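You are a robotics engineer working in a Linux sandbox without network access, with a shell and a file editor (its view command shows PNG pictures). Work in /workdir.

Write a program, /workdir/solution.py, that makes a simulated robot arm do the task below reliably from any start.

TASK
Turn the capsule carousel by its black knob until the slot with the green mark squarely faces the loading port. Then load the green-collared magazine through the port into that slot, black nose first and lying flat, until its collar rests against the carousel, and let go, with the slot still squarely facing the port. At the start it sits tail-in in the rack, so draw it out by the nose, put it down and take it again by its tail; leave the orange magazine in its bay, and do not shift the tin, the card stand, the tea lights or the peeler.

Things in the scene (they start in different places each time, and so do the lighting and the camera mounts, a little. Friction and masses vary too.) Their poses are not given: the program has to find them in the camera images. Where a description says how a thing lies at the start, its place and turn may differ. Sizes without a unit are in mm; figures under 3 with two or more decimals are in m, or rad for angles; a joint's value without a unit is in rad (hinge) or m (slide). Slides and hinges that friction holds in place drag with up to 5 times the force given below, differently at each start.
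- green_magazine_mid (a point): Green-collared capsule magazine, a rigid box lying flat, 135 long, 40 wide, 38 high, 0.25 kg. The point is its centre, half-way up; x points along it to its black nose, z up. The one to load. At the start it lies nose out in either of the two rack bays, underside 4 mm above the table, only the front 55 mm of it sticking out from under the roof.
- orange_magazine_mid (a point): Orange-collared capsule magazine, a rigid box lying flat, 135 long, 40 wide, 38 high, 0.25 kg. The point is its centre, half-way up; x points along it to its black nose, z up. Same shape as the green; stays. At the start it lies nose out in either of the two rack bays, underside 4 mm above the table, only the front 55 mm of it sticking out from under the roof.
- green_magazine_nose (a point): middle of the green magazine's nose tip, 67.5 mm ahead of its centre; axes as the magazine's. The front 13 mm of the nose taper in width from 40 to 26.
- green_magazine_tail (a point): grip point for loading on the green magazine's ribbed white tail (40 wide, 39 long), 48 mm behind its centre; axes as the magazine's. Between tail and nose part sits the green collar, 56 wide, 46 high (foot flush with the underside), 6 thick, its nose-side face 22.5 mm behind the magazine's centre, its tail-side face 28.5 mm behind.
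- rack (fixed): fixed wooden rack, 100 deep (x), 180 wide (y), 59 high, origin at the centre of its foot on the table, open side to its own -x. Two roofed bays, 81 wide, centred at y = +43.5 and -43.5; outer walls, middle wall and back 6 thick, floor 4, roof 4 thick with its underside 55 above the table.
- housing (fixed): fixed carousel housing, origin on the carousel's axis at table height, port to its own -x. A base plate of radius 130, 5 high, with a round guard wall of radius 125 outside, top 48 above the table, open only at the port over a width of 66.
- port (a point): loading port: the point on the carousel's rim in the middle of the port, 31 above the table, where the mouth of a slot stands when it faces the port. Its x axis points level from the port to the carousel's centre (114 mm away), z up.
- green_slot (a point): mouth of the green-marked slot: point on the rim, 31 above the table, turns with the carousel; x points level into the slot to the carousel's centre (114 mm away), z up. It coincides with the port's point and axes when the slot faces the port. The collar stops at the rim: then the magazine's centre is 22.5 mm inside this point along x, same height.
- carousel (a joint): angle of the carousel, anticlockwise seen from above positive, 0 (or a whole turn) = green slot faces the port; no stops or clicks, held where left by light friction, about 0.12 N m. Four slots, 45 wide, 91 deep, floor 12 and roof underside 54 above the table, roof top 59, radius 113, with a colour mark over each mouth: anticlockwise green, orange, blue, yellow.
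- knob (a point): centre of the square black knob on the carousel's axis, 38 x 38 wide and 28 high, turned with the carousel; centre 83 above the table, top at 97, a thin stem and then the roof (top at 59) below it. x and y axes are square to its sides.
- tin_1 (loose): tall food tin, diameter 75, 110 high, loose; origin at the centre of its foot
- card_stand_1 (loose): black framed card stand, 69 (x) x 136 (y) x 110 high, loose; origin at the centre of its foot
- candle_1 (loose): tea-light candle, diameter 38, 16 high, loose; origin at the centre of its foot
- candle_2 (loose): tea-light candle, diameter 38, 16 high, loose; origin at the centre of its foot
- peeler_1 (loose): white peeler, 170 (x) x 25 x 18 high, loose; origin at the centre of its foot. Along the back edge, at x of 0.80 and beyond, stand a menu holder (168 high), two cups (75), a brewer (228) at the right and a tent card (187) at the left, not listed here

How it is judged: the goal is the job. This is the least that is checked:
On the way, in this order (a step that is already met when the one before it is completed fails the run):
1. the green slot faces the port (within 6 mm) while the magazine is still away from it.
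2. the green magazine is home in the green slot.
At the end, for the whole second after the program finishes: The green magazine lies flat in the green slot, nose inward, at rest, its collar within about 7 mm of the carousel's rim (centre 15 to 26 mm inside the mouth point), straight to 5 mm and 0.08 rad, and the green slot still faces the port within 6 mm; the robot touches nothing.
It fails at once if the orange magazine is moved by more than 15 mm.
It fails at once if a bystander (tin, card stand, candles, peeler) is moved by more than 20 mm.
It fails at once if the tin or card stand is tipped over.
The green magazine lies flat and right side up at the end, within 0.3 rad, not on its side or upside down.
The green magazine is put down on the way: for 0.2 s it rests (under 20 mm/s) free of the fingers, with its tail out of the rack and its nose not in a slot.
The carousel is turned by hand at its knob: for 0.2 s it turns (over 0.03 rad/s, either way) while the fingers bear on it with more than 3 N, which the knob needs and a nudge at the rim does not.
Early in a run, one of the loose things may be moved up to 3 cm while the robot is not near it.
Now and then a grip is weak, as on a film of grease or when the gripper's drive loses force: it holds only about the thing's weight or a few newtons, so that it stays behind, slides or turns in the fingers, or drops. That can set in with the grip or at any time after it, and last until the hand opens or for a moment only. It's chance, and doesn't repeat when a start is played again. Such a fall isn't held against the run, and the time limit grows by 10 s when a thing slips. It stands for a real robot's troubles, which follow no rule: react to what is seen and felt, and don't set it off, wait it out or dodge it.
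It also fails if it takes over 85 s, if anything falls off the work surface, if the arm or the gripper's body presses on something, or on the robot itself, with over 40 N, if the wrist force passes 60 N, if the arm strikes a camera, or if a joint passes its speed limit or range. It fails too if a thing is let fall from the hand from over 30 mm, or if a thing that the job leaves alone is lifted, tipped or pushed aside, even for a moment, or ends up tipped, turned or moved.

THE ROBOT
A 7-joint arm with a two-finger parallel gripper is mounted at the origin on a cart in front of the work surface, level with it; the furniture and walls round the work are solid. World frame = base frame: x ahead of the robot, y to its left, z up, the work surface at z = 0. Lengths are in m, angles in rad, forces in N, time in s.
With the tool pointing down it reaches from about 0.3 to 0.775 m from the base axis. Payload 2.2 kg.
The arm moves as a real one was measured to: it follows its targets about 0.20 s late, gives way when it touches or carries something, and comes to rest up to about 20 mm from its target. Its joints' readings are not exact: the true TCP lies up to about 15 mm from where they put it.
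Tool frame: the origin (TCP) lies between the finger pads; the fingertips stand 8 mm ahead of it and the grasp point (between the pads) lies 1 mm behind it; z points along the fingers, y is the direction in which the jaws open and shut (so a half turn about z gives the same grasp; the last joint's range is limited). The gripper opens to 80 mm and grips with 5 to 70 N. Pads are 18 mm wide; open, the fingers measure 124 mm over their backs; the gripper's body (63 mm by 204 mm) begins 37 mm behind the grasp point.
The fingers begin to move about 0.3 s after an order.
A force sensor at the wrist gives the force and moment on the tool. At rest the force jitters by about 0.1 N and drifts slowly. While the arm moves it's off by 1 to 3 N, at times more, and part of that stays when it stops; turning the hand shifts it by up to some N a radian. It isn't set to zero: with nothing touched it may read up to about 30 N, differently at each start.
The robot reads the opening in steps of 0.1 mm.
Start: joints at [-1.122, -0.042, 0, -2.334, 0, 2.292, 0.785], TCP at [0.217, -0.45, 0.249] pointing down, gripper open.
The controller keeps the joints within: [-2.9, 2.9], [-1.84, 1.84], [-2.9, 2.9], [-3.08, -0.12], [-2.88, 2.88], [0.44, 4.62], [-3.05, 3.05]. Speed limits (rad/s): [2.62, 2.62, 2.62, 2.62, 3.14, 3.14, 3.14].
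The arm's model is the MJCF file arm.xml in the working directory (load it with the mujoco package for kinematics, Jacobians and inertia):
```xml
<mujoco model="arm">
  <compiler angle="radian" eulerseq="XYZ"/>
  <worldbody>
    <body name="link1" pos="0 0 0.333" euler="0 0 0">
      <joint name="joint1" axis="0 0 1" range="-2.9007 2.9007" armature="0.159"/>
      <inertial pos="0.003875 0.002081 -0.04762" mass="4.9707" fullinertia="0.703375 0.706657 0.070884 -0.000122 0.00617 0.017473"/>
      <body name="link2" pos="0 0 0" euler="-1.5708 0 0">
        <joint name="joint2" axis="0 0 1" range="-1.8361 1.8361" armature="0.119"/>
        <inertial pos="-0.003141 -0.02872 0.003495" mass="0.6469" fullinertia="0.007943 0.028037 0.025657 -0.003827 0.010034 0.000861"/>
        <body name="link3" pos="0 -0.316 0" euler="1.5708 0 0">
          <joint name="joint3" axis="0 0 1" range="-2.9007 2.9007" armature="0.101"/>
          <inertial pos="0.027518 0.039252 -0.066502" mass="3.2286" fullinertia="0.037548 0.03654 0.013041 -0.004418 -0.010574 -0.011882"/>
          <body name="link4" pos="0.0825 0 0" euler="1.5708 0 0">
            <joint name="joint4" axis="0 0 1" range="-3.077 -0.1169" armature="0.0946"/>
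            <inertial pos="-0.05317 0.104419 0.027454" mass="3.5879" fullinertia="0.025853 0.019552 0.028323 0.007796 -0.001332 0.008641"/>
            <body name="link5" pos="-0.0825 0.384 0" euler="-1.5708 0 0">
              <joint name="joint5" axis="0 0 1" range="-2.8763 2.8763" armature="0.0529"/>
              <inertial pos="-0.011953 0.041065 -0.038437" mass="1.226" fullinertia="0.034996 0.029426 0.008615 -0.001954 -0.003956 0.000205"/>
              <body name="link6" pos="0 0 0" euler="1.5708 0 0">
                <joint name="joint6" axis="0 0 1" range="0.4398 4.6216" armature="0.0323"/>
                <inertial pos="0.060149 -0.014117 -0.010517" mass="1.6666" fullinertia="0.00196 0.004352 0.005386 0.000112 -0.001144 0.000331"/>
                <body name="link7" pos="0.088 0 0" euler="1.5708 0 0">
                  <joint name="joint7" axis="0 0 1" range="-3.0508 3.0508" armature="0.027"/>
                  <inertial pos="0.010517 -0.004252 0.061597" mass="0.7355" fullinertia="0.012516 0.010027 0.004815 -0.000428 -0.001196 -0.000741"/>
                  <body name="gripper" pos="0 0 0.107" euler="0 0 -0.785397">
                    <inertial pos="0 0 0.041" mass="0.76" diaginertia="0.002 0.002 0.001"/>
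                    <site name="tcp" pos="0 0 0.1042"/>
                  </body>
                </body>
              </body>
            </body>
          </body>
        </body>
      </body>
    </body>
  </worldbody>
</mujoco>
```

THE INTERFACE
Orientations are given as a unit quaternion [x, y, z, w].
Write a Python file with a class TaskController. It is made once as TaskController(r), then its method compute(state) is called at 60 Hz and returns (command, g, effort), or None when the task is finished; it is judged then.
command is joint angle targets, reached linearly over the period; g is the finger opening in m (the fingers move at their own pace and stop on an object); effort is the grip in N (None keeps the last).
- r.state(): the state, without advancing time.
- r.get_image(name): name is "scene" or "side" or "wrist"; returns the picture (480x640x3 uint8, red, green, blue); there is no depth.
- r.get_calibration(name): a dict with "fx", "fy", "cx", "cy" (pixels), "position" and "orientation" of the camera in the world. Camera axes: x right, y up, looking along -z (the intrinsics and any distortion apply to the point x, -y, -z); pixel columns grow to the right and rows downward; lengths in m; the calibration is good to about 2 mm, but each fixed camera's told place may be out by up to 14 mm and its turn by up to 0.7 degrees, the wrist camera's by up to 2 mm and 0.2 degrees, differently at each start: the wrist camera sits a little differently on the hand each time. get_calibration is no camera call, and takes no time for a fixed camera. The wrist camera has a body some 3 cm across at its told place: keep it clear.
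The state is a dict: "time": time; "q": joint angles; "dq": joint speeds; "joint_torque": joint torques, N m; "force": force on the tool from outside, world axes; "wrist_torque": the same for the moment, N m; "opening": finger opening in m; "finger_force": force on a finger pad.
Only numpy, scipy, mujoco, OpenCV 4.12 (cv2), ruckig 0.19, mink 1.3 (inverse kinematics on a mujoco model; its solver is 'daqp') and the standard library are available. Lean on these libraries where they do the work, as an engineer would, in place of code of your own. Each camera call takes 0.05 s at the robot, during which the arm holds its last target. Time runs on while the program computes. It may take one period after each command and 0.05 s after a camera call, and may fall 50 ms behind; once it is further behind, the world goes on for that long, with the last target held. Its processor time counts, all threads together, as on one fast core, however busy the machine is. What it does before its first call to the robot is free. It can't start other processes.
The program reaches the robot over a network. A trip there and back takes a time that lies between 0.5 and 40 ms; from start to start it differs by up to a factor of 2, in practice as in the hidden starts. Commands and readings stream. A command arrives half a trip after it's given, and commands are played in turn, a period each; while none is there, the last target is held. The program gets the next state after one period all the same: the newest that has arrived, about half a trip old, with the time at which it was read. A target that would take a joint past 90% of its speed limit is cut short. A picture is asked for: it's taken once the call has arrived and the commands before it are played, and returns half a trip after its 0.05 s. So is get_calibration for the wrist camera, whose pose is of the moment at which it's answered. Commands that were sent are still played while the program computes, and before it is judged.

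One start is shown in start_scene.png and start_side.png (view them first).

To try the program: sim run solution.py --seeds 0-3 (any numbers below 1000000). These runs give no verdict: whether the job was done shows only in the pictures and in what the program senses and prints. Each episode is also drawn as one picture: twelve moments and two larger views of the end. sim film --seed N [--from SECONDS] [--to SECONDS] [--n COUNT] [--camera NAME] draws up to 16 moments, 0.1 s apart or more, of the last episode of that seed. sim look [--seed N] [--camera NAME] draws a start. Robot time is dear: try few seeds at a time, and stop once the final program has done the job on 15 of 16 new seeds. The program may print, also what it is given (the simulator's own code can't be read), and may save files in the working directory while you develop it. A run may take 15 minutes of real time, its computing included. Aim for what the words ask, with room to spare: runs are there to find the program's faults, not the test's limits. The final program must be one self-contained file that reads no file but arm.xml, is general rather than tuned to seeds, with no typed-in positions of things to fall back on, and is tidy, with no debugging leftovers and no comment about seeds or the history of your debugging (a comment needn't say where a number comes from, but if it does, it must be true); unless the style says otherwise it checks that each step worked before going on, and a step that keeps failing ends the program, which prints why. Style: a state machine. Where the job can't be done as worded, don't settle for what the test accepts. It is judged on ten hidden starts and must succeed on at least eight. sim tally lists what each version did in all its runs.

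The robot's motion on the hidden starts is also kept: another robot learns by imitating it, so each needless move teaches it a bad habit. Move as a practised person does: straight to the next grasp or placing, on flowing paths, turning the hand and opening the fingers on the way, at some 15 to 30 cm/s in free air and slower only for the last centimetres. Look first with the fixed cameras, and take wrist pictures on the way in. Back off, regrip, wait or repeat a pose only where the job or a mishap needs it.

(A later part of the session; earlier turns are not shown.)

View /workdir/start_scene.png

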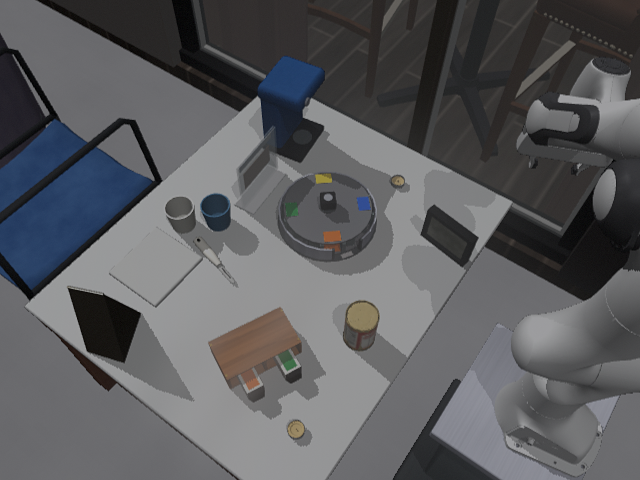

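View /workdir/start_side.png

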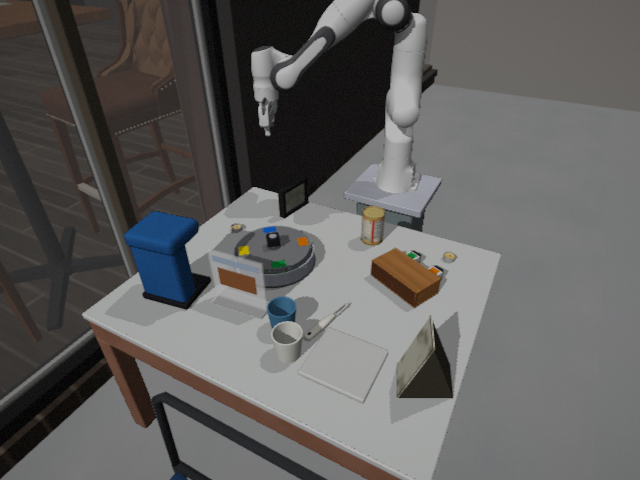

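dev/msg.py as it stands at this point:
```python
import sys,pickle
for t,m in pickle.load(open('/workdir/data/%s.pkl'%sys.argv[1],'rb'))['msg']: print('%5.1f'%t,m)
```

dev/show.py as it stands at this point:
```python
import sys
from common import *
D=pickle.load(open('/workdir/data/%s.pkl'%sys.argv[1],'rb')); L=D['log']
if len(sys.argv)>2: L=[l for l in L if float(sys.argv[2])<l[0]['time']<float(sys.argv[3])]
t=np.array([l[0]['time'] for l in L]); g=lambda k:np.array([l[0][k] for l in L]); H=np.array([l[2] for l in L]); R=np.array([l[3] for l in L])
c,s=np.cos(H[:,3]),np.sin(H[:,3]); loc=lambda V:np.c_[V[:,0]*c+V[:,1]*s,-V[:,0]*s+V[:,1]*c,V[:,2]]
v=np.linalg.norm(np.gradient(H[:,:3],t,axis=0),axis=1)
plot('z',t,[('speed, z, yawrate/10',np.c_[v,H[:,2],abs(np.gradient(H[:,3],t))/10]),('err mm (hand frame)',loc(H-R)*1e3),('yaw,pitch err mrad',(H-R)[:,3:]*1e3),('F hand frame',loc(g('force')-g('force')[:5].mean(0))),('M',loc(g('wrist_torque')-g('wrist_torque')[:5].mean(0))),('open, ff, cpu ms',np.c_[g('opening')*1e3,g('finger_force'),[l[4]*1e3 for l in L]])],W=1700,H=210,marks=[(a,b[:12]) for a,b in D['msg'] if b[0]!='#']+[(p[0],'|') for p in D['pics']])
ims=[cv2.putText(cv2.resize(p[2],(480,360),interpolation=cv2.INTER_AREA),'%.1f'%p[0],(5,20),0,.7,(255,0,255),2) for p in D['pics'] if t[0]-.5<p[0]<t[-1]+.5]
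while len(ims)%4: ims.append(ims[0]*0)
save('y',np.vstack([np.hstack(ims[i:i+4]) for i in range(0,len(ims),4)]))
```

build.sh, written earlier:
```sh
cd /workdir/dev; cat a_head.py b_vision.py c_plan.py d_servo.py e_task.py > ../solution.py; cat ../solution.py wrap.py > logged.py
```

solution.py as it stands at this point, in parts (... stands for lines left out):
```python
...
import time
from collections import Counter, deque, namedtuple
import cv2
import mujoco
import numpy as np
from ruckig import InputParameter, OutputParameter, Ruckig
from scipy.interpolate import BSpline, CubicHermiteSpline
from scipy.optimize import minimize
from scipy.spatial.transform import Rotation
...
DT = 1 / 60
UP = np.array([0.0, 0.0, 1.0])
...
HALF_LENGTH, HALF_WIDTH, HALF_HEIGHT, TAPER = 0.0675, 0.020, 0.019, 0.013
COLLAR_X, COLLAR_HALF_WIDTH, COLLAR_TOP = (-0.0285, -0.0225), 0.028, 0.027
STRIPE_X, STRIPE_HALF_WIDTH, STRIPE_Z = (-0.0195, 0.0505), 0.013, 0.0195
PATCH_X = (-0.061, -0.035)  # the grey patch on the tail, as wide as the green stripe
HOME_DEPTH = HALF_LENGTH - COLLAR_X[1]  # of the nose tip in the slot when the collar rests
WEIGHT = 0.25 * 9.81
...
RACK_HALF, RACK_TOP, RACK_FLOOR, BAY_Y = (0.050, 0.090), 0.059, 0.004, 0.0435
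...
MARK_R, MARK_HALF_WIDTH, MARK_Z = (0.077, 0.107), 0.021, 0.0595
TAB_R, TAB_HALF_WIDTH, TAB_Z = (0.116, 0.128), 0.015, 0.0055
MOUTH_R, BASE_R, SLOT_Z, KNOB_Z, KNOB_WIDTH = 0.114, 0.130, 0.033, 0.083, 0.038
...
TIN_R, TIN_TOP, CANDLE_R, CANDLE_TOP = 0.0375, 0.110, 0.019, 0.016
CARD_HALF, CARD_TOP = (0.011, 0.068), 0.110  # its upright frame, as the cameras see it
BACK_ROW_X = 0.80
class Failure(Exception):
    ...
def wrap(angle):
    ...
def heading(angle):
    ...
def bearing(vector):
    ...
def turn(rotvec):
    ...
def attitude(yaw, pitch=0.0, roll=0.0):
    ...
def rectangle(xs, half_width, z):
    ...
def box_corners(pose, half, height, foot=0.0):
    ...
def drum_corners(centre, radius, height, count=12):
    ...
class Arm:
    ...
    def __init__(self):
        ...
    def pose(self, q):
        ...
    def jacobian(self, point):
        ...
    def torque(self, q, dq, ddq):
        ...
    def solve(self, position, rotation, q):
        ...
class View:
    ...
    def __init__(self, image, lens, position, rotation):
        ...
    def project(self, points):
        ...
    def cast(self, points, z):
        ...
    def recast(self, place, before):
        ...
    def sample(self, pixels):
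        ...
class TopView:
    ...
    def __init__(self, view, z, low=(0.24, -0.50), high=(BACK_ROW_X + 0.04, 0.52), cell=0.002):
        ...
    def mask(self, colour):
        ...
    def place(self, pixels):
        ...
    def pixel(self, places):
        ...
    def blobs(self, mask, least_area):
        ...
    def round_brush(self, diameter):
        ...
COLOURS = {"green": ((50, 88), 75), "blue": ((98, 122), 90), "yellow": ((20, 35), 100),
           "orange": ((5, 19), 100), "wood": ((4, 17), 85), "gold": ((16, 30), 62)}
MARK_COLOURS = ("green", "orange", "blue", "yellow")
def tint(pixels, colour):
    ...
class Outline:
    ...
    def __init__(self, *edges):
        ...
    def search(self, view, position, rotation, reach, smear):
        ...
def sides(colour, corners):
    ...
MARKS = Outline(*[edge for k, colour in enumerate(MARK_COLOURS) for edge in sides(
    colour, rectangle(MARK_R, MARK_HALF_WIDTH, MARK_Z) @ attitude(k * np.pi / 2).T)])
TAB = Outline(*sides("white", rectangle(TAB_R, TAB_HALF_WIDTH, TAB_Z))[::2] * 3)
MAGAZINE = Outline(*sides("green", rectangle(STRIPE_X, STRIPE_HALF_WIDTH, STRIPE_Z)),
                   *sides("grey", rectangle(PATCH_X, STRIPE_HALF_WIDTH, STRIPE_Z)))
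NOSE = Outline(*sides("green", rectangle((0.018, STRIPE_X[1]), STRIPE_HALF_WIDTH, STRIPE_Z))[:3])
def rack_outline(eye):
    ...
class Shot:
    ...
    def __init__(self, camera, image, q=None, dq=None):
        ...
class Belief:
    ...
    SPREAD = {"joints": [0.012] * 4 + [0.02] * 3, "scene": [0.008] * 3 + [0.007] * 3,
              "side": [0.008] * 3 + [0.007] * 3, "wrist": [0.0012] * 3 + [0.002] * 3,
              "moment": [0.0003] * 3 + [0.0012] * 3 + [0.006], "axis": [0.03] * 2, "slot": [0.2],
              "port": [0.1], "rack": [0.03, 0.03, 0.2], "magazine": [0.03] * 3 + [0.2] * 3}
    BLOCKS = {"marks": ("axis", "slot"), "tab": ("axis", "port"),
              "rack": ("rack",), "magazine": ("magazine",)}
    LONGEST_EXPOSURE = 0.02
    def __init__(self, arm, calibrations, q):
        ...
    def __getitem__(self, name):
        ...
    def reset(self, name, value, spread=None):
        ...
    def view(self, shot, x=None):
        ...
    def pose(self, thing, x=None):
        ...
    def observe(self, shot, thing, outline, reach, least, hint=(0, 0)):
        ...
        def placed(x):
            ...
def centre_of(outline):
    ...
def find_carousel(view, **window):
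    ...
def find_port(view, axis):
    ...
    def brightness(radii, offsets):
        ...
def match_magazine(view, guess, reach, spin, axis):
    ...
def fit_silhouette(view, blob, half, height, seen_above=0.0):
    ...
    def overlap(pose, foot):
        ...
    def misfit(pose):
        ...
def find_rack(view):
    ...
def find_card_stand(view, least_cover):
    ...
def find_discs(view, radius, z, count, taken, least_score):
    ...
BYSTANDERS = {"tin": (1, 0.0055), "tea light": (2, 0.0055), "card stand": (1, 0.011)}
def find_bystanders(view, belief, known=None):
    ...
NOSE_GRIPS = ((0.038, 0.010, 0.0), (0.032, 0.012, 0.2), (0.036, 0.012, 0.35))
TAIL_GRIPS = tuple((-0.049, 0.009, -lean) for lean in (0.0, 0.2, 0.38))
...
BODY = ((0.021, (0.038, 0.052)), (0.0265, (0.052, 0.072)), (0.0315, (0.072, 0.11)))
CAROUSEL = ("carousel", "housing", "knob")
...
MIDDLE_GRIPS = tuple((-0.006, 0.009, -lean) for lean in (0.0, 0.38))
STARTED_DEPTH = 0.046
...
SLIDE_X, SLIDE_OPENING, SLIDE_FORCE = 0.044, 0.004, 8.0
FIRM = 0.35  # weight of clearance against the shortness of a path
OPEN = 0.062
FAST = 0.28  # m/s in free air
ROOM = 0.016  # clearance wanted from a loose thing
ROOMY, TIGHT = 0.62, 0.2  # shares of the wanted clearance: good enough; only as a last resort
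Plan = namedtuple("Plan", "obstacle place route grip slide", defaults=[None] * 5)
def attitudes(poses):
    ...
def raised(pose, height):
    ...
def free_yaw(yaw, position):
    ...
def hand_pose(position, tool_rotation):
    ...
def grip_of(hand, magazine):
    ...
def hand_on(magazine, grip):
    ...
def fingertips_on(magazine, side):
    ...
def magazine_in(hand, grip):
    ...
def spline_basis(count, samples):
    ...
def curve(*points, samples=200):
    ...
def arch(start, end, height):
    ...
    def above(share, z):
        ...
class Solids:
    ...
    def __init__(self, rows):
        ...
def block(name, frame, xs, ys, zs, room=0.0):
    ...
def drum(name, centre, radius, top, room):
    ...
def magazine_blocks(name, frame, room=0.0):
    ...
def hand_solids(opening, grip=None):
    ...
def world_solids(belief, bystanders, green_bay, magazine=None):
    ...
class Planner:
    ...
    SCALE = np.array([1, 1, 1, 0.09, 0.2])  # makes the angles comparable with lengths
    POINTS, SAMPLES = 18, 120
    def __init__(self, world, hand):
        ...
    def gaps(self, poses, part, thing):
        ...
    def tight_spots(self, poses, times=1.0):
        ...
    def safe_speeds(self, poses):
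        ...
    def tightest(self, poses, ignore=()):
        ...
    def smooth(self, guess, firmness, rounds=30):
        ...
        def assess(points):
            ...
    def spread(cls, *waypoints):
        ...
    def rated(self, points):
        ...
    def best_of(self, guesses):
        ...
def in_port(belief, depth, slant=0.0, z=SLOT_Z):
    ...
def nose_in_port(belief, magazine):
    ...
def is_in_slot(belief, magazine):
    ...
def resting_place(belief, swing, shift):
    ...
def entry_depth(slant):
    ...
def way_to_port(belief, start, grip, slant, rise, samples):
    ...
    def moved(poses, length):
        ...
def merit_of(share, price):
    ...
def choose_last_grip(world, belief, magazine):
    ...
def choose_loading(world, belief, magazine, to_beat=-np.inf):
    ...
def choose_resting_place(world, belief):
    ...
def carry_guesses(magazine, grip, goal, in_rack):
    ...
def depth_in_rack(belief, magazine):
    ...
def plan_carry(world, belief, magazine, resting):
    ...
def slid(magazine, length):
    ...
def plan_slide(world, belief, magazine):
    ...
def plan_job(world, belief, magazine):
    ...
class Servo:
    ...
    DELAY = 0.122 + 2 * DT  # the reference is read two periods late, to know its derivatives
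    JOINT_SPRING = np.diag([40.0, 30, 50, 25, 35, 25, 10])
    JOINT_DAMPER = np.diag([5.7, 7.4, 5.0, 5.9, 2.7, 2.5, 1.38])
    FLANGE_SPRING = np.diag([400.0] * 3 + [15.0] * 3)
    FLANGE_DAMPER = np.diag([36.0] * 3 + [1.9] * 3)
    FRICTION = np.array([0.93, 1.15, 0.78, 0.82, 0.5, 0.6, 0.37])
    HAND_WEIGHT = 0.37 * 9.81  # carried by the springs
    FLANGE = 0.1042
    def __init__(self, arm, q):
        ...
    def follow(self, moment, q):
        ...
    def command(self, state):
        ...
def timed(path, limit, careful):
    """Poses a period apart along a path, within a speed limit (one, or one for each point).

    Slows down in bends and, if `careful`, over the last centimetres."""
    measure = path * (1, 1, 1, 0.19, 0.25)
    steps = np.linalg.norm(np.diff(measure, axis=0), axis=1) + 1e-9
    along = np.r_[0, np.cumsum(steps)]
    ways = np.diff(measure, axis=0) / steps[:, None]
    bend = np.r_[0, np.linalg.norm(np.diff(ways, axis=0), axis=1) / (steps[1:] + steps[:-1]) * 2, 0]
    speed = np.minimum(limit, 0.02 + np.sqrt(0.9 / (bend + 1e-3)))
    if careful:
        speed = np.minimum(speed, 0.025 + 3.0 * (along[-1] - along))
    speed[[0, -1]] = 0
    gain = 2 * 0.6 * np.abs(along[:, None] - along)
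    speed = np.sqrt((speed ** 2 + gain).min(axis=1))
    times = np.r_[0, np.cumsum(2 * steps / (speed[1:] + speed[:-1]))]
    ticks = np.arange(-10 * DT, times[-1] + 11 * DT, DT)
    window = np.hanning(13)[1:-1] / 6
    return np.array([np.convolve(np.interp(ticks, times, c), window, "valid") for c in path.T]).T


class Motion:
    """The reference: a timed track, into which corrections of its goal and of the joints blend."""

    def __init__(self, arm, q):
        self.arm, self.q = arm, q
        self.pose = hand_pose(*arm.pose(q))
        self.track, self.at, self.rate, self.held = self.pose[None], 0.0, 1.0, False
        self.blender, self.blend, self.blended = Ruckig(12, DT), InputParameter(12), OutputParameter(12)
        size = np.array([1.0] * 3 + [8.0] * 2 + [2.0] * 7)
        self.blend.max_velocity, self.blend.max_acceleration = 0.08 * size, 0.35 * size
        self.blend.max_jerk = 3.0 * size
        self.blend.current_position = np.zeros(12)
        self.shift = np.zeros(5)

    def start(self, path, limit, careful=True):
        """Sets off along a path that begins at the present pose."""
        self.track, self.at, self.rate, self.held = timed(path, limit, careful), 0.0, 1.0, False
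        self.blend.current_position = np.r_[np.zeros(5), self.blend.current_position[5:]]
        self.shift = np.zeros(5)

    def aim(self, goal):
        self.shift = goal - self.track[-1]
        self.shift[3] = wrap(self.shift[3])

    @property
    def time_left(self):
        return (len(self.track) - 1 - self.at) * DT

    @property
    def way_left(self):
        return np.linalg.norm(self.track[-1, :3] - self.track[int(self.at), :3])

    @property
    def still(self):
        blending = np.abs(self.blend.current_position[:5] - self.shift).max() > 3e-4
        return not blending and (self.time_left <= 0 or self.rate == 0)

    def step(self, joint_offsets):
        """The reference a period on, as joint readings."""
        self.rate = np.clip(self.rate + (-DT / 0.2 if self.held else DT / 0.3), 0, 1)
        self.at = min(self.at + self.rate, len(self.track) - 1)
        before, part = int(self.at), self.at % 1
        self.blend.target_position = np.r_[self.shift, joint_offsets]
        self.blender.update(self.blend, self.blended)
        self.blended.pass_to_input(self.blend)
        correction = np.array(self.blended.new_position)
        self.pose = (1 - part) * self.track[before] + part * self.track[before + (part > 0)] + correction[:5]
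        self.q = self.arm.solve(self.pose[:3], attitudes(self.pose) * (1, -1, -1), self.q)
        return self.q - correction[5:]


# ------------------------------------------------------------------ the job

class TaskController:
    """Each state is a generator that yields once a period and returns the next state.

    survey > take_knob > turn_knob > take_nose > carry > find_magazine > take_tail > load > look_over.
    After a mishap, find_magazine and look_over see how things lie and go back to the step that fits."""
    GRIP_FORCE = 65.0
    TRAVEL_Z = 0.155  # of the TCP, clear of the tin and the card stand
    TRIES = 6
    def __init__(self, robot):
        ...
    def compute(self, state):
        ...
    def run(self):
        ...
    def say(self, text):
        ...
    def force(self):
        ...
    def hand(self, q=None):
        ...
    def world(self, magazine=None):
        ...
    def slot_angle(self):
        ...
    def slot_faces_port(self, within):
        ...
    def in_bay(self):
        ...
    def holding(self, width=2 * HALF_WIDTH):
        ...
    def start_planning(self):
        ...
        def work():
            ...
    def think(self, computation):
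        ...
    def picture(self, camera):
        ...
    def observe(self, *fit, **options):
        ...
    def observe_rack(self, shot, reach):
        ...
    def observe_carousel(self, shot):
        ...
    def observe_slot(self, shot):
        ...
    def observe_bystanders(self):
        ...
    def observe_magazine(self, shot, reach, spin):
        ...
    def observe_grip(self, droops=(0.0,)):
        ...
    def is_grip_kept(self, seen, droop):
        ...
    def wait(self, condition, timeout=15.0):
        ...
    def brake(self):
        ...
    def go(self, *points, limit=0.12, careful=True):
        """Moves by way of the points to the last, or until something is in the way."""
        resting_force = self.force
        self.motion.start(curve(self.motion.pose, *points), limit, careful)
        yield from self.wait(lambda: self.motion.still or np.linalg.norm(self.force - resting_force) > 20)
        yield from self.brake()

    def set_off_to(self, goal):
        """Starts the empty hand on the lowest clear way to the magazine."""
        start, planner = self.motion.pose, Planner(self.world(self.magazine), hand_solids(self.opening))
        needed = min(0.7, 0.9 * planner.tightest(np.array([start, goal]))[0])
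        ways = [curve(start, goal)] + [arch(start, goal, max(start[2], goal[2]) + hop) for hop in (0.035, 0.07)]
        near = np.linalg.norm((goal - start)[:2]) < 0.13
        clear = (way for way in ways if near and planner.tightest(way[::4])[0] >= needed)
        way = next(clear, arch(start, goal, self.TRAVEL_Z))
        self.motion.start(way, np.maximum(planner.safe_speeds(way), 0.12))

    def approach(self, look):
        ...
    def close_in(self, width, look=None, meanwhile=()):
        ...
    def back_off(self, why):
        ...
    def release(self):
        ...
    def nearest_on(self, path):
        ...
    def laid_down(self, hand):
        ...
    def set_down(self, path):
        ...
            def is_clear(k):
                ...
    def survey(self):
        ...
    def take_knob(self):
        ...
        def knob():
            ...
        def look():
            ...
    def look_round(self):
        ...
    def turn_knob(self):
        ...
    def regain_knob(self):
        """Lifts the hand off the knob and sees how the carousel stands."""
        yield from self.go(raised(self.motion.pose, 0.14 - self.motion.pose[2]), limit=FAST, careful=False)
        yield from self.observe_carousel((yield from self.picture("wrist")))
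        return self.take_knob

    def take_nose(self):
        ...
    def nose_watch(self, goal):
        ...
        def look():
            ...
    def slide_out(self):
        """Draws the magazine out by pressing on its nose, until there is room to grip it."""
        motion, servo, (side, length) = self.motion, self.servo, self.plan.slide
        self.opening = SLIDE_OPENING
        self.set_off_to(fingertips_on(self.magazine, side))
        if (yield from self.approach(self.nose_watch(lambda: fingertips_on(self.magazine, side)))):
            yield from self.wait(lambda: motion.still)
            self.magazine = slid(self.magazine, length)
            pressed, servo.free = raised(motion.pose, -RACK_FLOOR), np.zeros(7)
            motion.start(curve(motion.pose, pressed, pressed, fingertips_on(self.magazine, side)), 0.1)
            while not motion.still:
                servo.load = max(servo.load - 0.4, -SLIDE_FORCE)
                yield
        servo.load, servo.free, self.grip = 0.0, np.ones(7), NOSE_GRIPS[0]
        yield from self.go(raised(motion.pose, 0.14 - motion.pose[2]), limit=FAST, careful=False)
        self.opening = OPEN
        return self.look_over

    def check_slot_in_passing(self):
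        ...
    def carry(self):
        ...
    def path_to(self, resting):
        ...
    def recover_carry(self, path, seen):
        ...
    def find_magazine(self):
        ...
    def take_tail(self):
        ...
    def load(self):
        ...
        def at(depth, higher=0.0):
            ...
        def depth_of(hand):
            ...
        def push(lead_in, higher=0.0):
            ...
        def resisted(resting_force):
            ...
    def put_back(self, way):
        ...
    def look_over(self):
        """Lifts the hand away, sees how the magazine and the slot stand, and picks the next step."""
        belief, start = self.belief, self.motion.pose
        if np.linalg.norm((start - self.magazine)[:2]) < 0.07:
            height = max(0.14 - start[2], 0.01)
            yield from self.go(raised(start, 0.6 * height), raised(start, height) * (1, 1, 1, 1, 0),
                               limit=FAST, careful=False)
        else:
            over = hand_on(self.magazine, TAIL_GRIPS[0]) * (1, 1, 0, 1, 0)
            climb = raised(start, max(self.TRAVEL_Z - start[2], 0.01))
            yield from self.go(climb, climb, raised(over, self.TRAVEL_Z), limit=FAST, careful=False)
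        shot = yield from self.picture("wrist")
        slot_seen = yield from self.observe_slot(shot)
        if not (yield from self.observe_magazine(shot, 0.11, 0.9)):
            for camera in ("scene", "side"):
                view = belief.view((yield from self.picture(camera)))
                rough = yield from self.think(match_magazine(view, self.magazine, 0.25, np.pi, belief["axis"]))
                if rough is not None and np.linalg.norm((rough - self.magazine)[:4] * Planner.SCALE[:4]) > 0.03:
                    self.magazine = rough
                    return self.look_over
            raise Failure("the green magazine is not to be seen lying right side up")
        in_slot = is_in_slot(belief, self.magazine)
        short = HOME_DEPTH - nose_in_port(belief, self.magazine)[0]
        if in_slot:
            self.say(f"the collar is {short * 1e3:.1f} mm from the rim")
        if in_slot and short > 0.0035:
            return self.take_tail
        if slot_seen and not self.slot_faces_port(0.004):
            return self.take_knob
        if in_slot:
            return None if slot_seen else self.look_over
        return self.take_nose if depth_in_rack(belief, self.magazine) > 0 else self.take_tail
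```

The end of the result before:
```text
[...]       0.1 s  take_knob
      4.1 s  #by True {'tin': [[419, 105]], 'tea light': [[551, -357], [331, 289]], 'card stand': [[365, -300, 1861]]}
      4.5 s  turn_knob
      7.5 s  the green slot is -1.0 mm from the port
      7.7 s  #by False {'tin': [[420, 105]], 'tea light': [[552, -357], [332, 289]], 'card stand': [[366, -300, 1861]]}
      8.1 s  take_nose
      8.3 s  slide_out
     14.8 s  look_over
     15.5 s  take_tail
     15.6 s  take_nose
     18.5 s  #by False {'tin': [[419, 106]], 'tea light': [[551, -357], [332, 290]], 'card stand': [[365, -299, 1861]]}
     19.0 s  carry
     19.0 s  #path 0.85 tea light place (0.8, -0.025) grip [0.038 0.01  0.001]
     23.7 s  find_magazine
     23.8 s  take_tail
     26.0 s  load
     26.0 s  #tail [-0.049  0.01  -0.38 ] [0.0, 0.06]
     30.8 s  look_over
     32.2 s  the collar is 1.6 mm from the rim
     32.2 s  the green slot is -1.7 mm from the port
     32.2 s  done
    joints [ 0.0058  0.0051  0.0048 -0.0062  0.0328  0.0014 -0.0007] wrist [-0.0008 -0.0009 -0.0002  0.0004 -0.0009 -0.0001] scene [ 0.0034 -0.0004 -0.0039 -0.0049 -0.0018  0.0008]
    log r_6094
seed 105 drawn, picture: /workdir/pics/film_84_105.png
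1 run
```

```bash
cd /workdir/dev; python msg.py r_6094 | sed -n 12,50p; python show.py r_6094 8 33; sim tally | tail -3
```

View /workdir/pics/z.png

View /workdir/pics/y.png

```text
  7.7 #by False {'tin': [[420, 105]], 'tea light': [[552, -357], [332, 289]], 'card stand': [[366, -300, 1861]]}
  8.1 take_nose
  8.3 slide_out
 10.5 #o rack True [0.5742, 0.2267, -0.2174] j[1, 6, 10, -5, 27, 0, 2]
 10.5 #o magazine True [0.5276, 0.1914, 0.023, 2.9162, 0.0, 0.0] j[1, 6, 10, -5, 28, 0, 2]
 11.0 #o rack True [0.5733, 0.2271, -0.2176] j[2, 5, 9, -6, 29, 1, 1]
 11.0 #o magazine True [0.527, 0.1914, 0.0229, 2.9124, 0.0003, -0.0001] j[3, 5, 7, -6, 30, 2, 1]
 14.8 look_over
 15.5 #o marks False [0.6567, -0.1184, -3.8213] j[3, 5, 7, -6, 30, 2, 1]
 15.5 #o magazine True [0.396, 0.2233, 0.0191, 2.9079, 0.0117, 0.0045] j[4, 5, 6, -6, 31, 2, 0]
 15.5 take_tail
 15.6 take_nose
 16.1 #o magazine True [0.3959, 0.2234, 0.0192, 2.903, -0.0001, 0.0001] j[4, 5, 6, -6, 31, 2, 0]
 17.8 #o magazine True [0.3958, 0.2233, 0.0189, 2.9032, -0.0, 0.0003] j[4, 5, 6, -6, 31, 2, 0]
 18.5 #by False {'tin': [[419, 106]], 'tea light': [[551, -357], [332, 290]], 'card stand': [[365, -299, 1861]]}
 19.0 carry
 19.0 #path 0.85 tea light place (0.8, -0.025) grip [0.038 0.01  0.001]
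 19.8 #o magazine True [0.3702, 0.188, 0.053, 3.213, 0.0225, 0.0013] j[4, 5, 7, -6, 31, 2, 0]
 19.8 #g [ 0.0001 -0.0003  0.0018]
 20.5 #o magazine True [0.3426, 0.1448, 0.0822, 3.9058, 0.0268, 0.0016] j[4, 5, 7, -6, 31, 2, 0]
 20.5 #g [-0.     -0.0002 -0.0015]
 21.2 #o magazine True [0.3379, 0.0986, 0.0873, 4.6093, 0.0221, -0.0013] j[4, 5, 7, -6, 31, 2, 0]
 21.2 #g [ 0.0001 -0.0002 -0.0004]
 21.9 #o magazine True [0.3662, 0.0366, 0.0824, 5.3104, 0.0212, -0.0012] j[4, 5, 7, -6, 31, 2, 0]
 21.9 #g [ 0.0001 -0.0002 -0.002 ]
 22.6 #o magazine True [0.4228, -0.022, 0.0554, 6.0013, 0.0078, 0.0019] j[4, 5, 7, -6, 31, 2, 0]
 22.6 #g [ 0.0002 -0.0002 -0.0029]
 23.7 find_magazine
 23.8 #o magazine True [0.457, -0.0472, 0.019, 6.3792, -0.0028, -0.0002] j[4, 5, 7, -6, 31, 2, 0]
 23.8 take_tail
 26.0 load
 26.0 #tail [-0.049  0.01  -0.38 ] [0.0, 0.06]
 28.4 #o magazine True [0.5129, 0.0005, 0.0427, 5.5897, -0.0218, -0.0015] j[4, 5, 7, -6, 31, 2, 0]
 28.4 #g [ 0.0002  0.0002 -0.0224]
 30.8 look_over
 32.2 #o marks True [0.6567, -0.1179, -3.8173] j[6, 5, 5, -6, 33, 1, -1]
 32.2 #o magazine True [0.5851, -0.0585, 0.0322, 5.5858, -0.0257, -0.0001] j[6, 5, 5, -6, 33, 1, -1]
 32.2 the collar is 1.6 mm from the rim
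 32.2 the green slot is -1.7 mm from the port
version 9, dev/logged.py: 4 runs, on seeds 104-107; peak wrist force 10 N, highest fall 0 mm, largest shift of a thing to be left alone 0 mm
version 10, dev/logged.py: 1 runs, on seeds 105; peak wrist force 8 N, highest fall 0 mm, largest shift of a thing to be left alone 0 mm
The program as it stands hasn't run.
```

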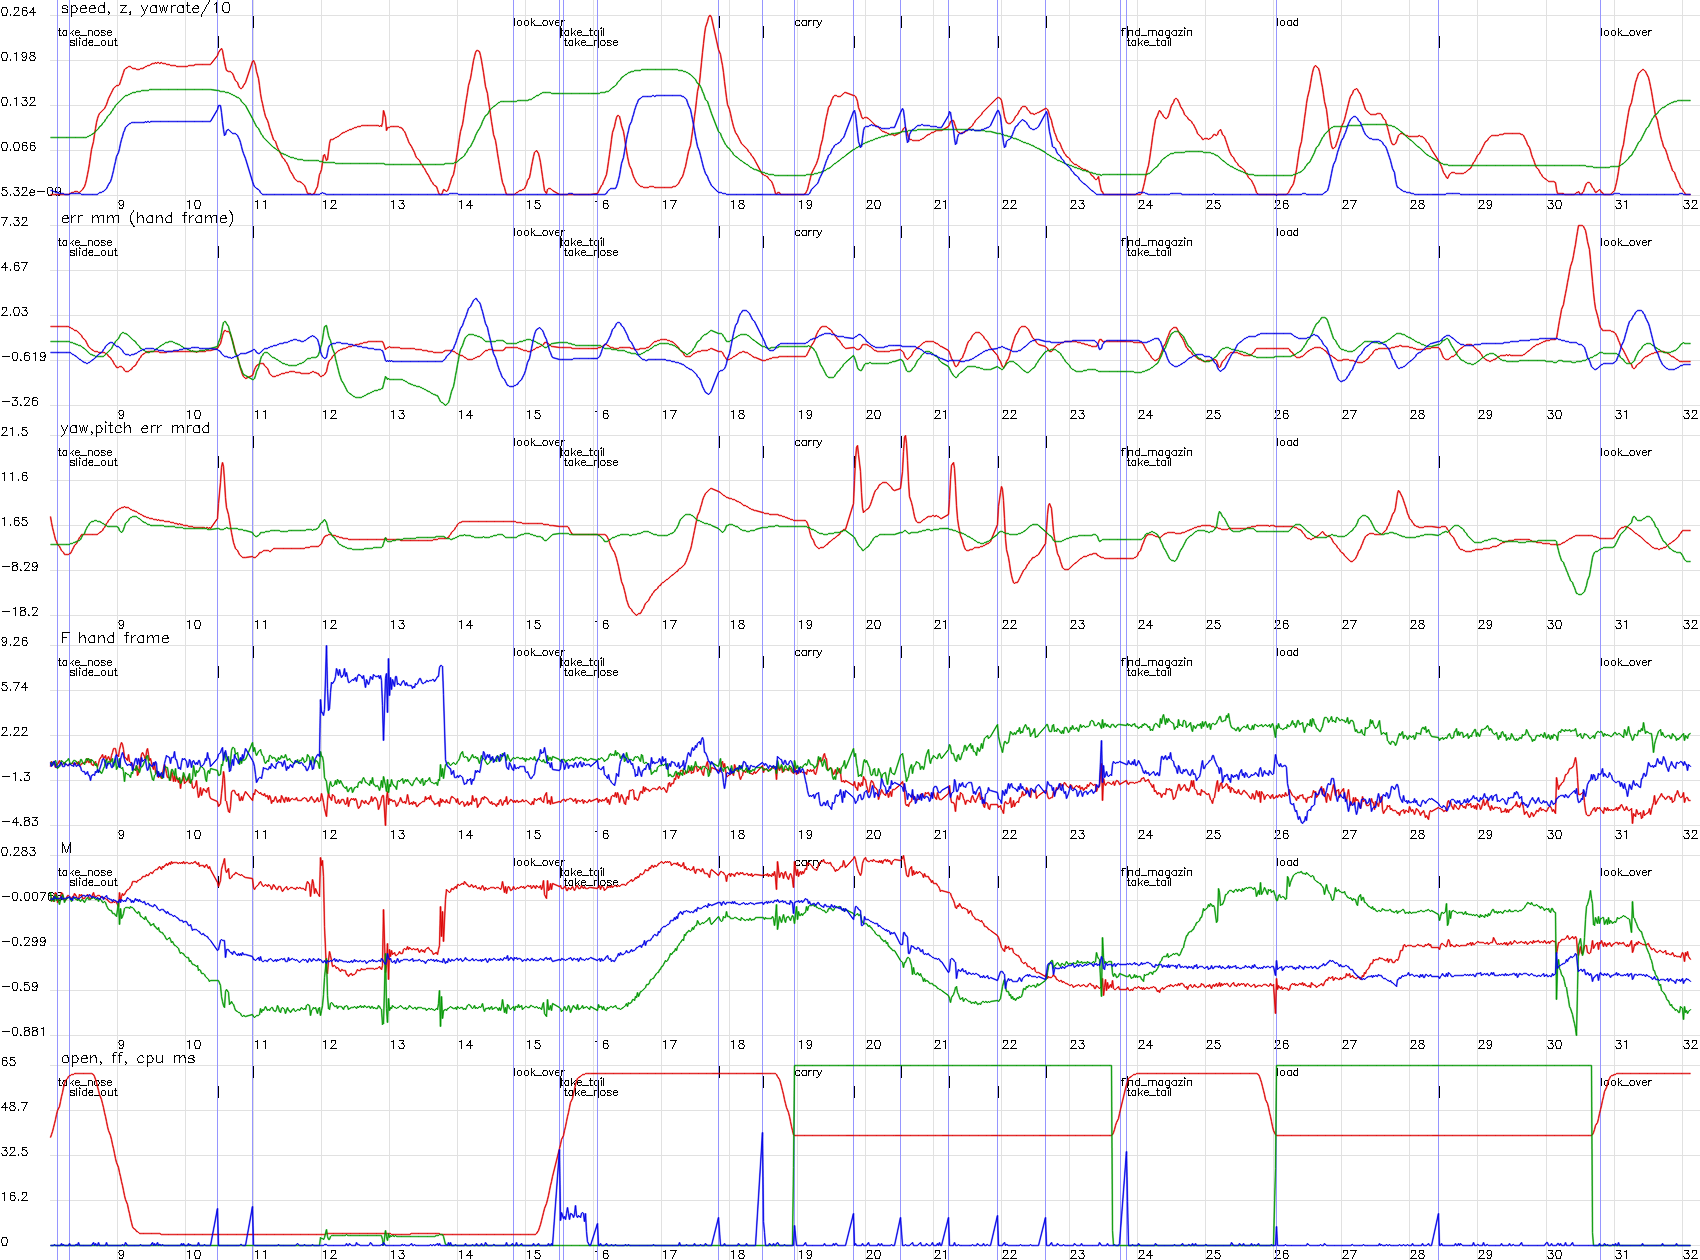

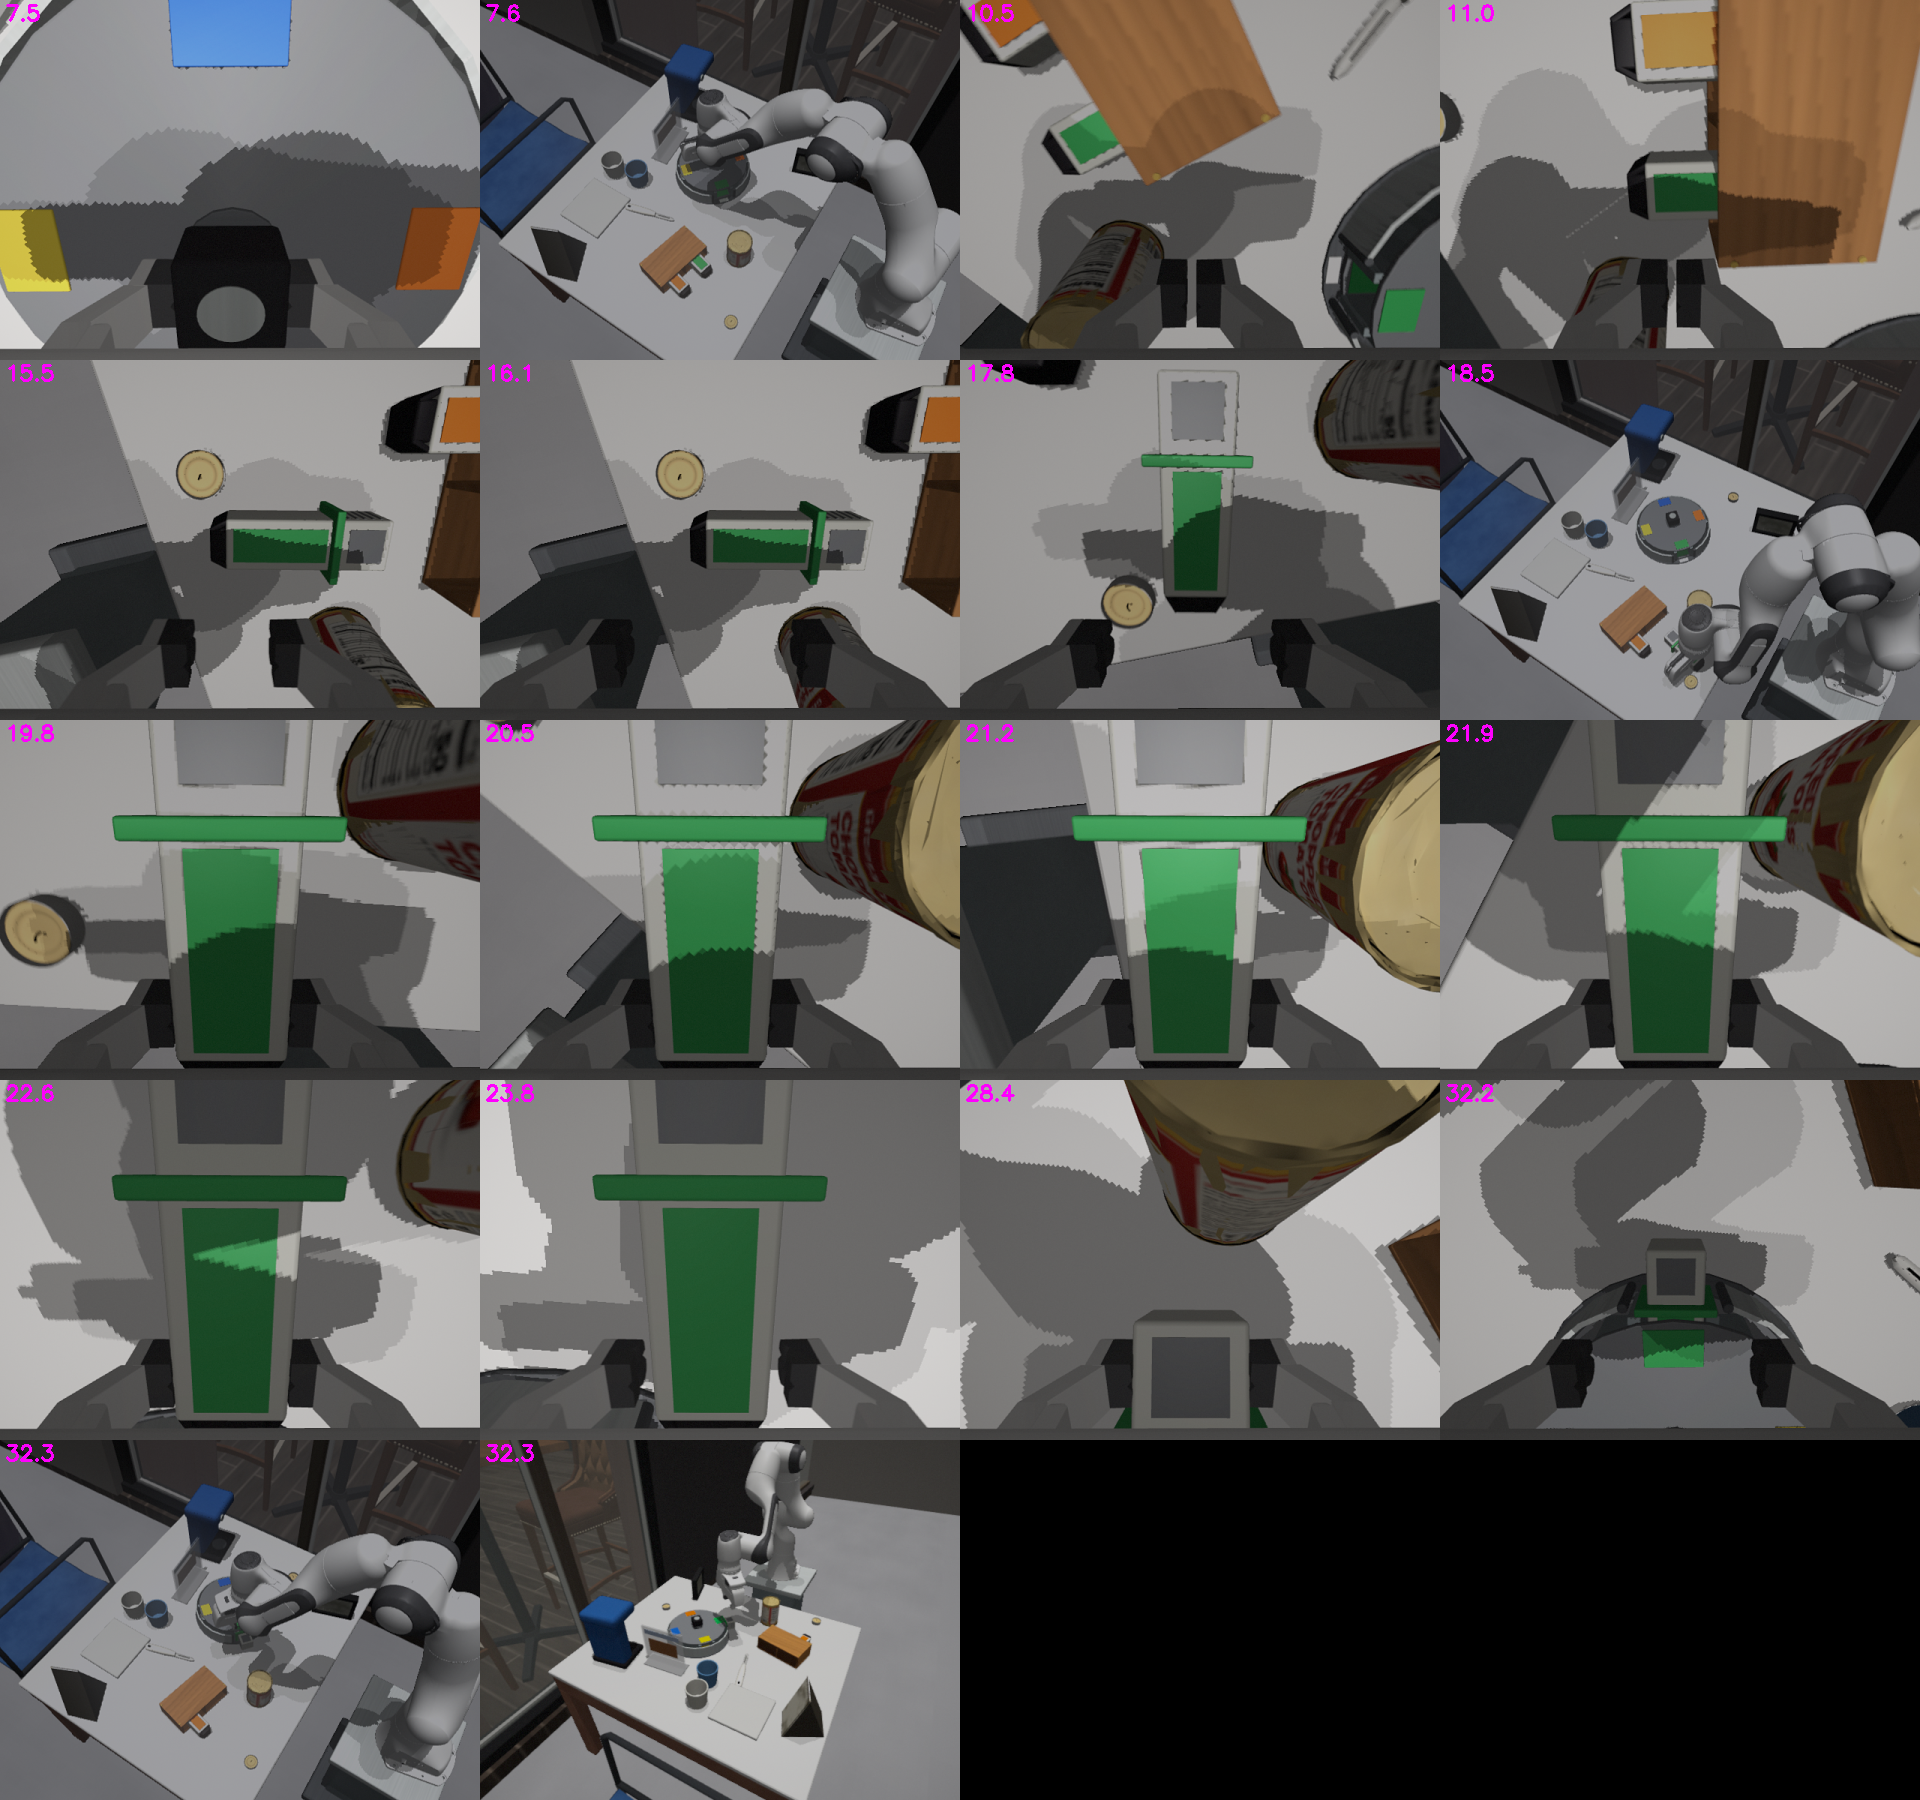

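```bash
cd /workdir/dev; python - <<'E'
s=open('e_task.py').read()
s=s.replace('''    def set_off_to(self, goal):''','''    def set_off_to(self, goal, opening=OPEN):''').replace("hand_solids(self.opening))","hand_solids(opening))")
s=s.replace('''        ways = [curve(start, goal)] + [arch(start, goal, max(start[2], goal[2]) + hop) for hop in (0.035, 0.07)]
''','''        heights = np.minimum(max(start[2], goal[2]) + np.array([0.035, 0.07]), max(start[2], self.LOOKING_Z))
        ways = [curve(start, goal)] + [arch(start, goal, height) for height in heights]
''')
s=s.replace('''    TRIES = 6''','''    LOOKING_Z = 0.14  # from where the wrist camera sees a whole magazine
    TRIES = 6''')
s=s.replace('''        self.opening = SLIDE_OPENING
        self.set_off_to(fingertips_on(self.magazine, side))
''','''        self.set_off_to(fingertips_on(self.magazine, side), SLIDE_OPENING)
        yield from self.wait(lambda: motion.pose[2] > KNOB_Z + 0.025 or motion.way_left < 0.1)
        self.opening = SLIDE_OPENING
''')
s=s.replace('''        servo.load, servo.free, self.grip = 0.0, np.ones(7), NOSE_GRIPS[0]
        yield from self.go(raised(motion.pose, 0.14 - motion.pose[2]), limit=FAST, careful=False)
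        self.opening = OPEN
''','''        servo.load, servo.free, self.opening, self.grip = 0.0, np.ones(7), OPEN, NOSE_GRIPS[0]
''')
s=s.replace("0.14 - self.motion.pose[2]","self.LOOKING_Z - self.motion.pose[2]").replace("max(0.14 - start[2]","max(self.LOOKING_Z - start[2]")
s=s.replace('''    After a mishap, find_magazine''','''    slide_out comes before the nose is gripped where the tin stands too close beside it.
    After a mishap, find_magazine''')
open('e_task.py','w').write(s)
E
sh build.sh; cd ..; awk 'length>120{print FILENAME": "FNR": "length}' solution.py; python - <<'E'
import ast,re,collections
s=open('solution.py').read(); t=ast.parse(s); w=collections.Counter(re.findall(r'[A-Za-z_]\w*',s))
print([k for k in {n.id for n in ast.walk(t) if isinstance(n,ast.Name) and isinstance(n.ctx,ast.Store)}|{n.name for n in ast.walk(t) if isinstance(n,(ast.FunctionDef,ast.ClassDef))}|{n.attr for n in ast.walk(t) if isinstance(n,ast.Attribute) and isinstance(n.ctx,ast.Store)} if w[k]<2])
for f in ast.walk(t):
    if isinstance(f,ast.FunctionDef):
        st={n.id for n in ast.walk(f) if isinstance(n,ast.Name) and isinstance(n.ctx,ast.Store)}|{a.arg for a in f.args.args}; ld={n.id for n in ast.walk(f) if isinstance(n,ast.Name) and isinstance(n.ctx,ast.Load)}
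        if st-ld-{'_','self'}: print(f.name,st-ld-{'_','self'})
E
grep -n '#' solution.py | cut -c1-150
```

```text
solution.py: 754: 123
solution.py: 1583: 121
['max_acceleration', 'target_position', 'max_jerk', 'compute', '__getitem__', 'max_velocity']
25:# Magazine (own frame: origin at its centre, x to the nose).
29:PATCH_X = (-0.061, -0.035)  # the grey patch on the tail, as wide as the green stripe
30:HOME_DEPTH = HALF_LENGTH - COLLAR_X[1]  # of the nose tip in the slot when the collar rests
32:# Rack.
34:# Carousel and housing.
38:# Bystanders.
40:CARD_HALF, CARD_TOP = (0.011, 0.068), 0.110  # its upright frame, as the cameras see it
48:# ------------------------------------------------------------------ geometry
125:# ------------------------------------------------------------------ seeing
189:# OpenCV hue range and least saturation.
230:        span = 2 + np.rint(blur).astype(int)[:, None]  # half the width of an edge, in half pixels
479:        pose, _ = fit_silhouette(view, blob, RACK_HALF, RACK_TOP, seen_above=RACK_TOP)  # shade pales the sides
526:# How many there are of each, and how far one may seem to move when the arm hides an edge of it.
545:# ------------------------------------------------------------------ planning
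546:# A hand pose is (x, y, z, yaw, pitch) of a frame at the TCP with z up the hand and x towards the
547:# wrist camera. The magazine is always held with the camera on its tail side.
549:# A grip is the TCP's x and z in the magazine's frame and the hand's pitch against it.
552:# Half thickness and span of height of the gripper's body, which is slimmest at the fingers.
555:# Where the hand has no room behind the tail, the magazine is started into the slot held just ahead
556:# of its collar, as far as STARTED_DEPTH, and only then taken by the tail.
559:# Where it has no room beside the nose, the hand turns lengthwise and draws the magazine out under its
560:# fingertips, which press on the nose at SLIDE_X.
562:FIRM = 0.35  # weight of clearance against the shortness of a path
564:FAST = 0.28  # m/s in free air
565:ROOM = 0.016  # clearance wanted from a loose thing
566:ROOMY, TIGHT = 0.62, 0.2  # shares of the wanted clearance: good enough; only as a last resort
708:    SCALE = np.array([1, 1, 1, 0.09, 0.2])  # makes the angles comparable with lengths
715:        # What the magazine would fall on is better not passed over, but may be.
781:        pull = np.array([0, 0, 0.5, 0, 4.0])  # towards low and level
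1035:# ------------------------------------------------------------------ moving
1044:    DELAY = 0.122 + 2 * DT  # the reference is read two periods late, to know its derivatives
1050:    HAND_WEIGHT = 0.37 * 9.81  # carried by the springs
1058:        self.free = np.ones(7)  # joints whose errors are fought; 0 where a contact guides the hand
1155:# ------------------------------------------------------------------ the job
1165:    TRAVEL_Z = 0.155  # of the TCP, clear of the tin and the card stand
1166:    LOOKING_Z = 0.14  # from where the wrist camera sees a whole magazine
1178:        self.scene_view = None  # the scene camera's last picture, as it was then believed to stand
1179:        self.magazine = None  # x, y, z, yaw, pitch where it was last let go or seen
1180:        self.grip = None  # None until the magazine is first taken
1181:        self.entry = 0.0, 0.0  # slant and rise of the way into the port
1215:    # -------------------------------------------------------------- knowing
1265:    # -------------------------------------------------------------- looking
1350:        shot.dq = np.zeros(7)  # what the hand holds does not move in the picture
1362:    # -------------------------------------------------------------- acting
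1465:    # -------------------------------------------------------------- states
```

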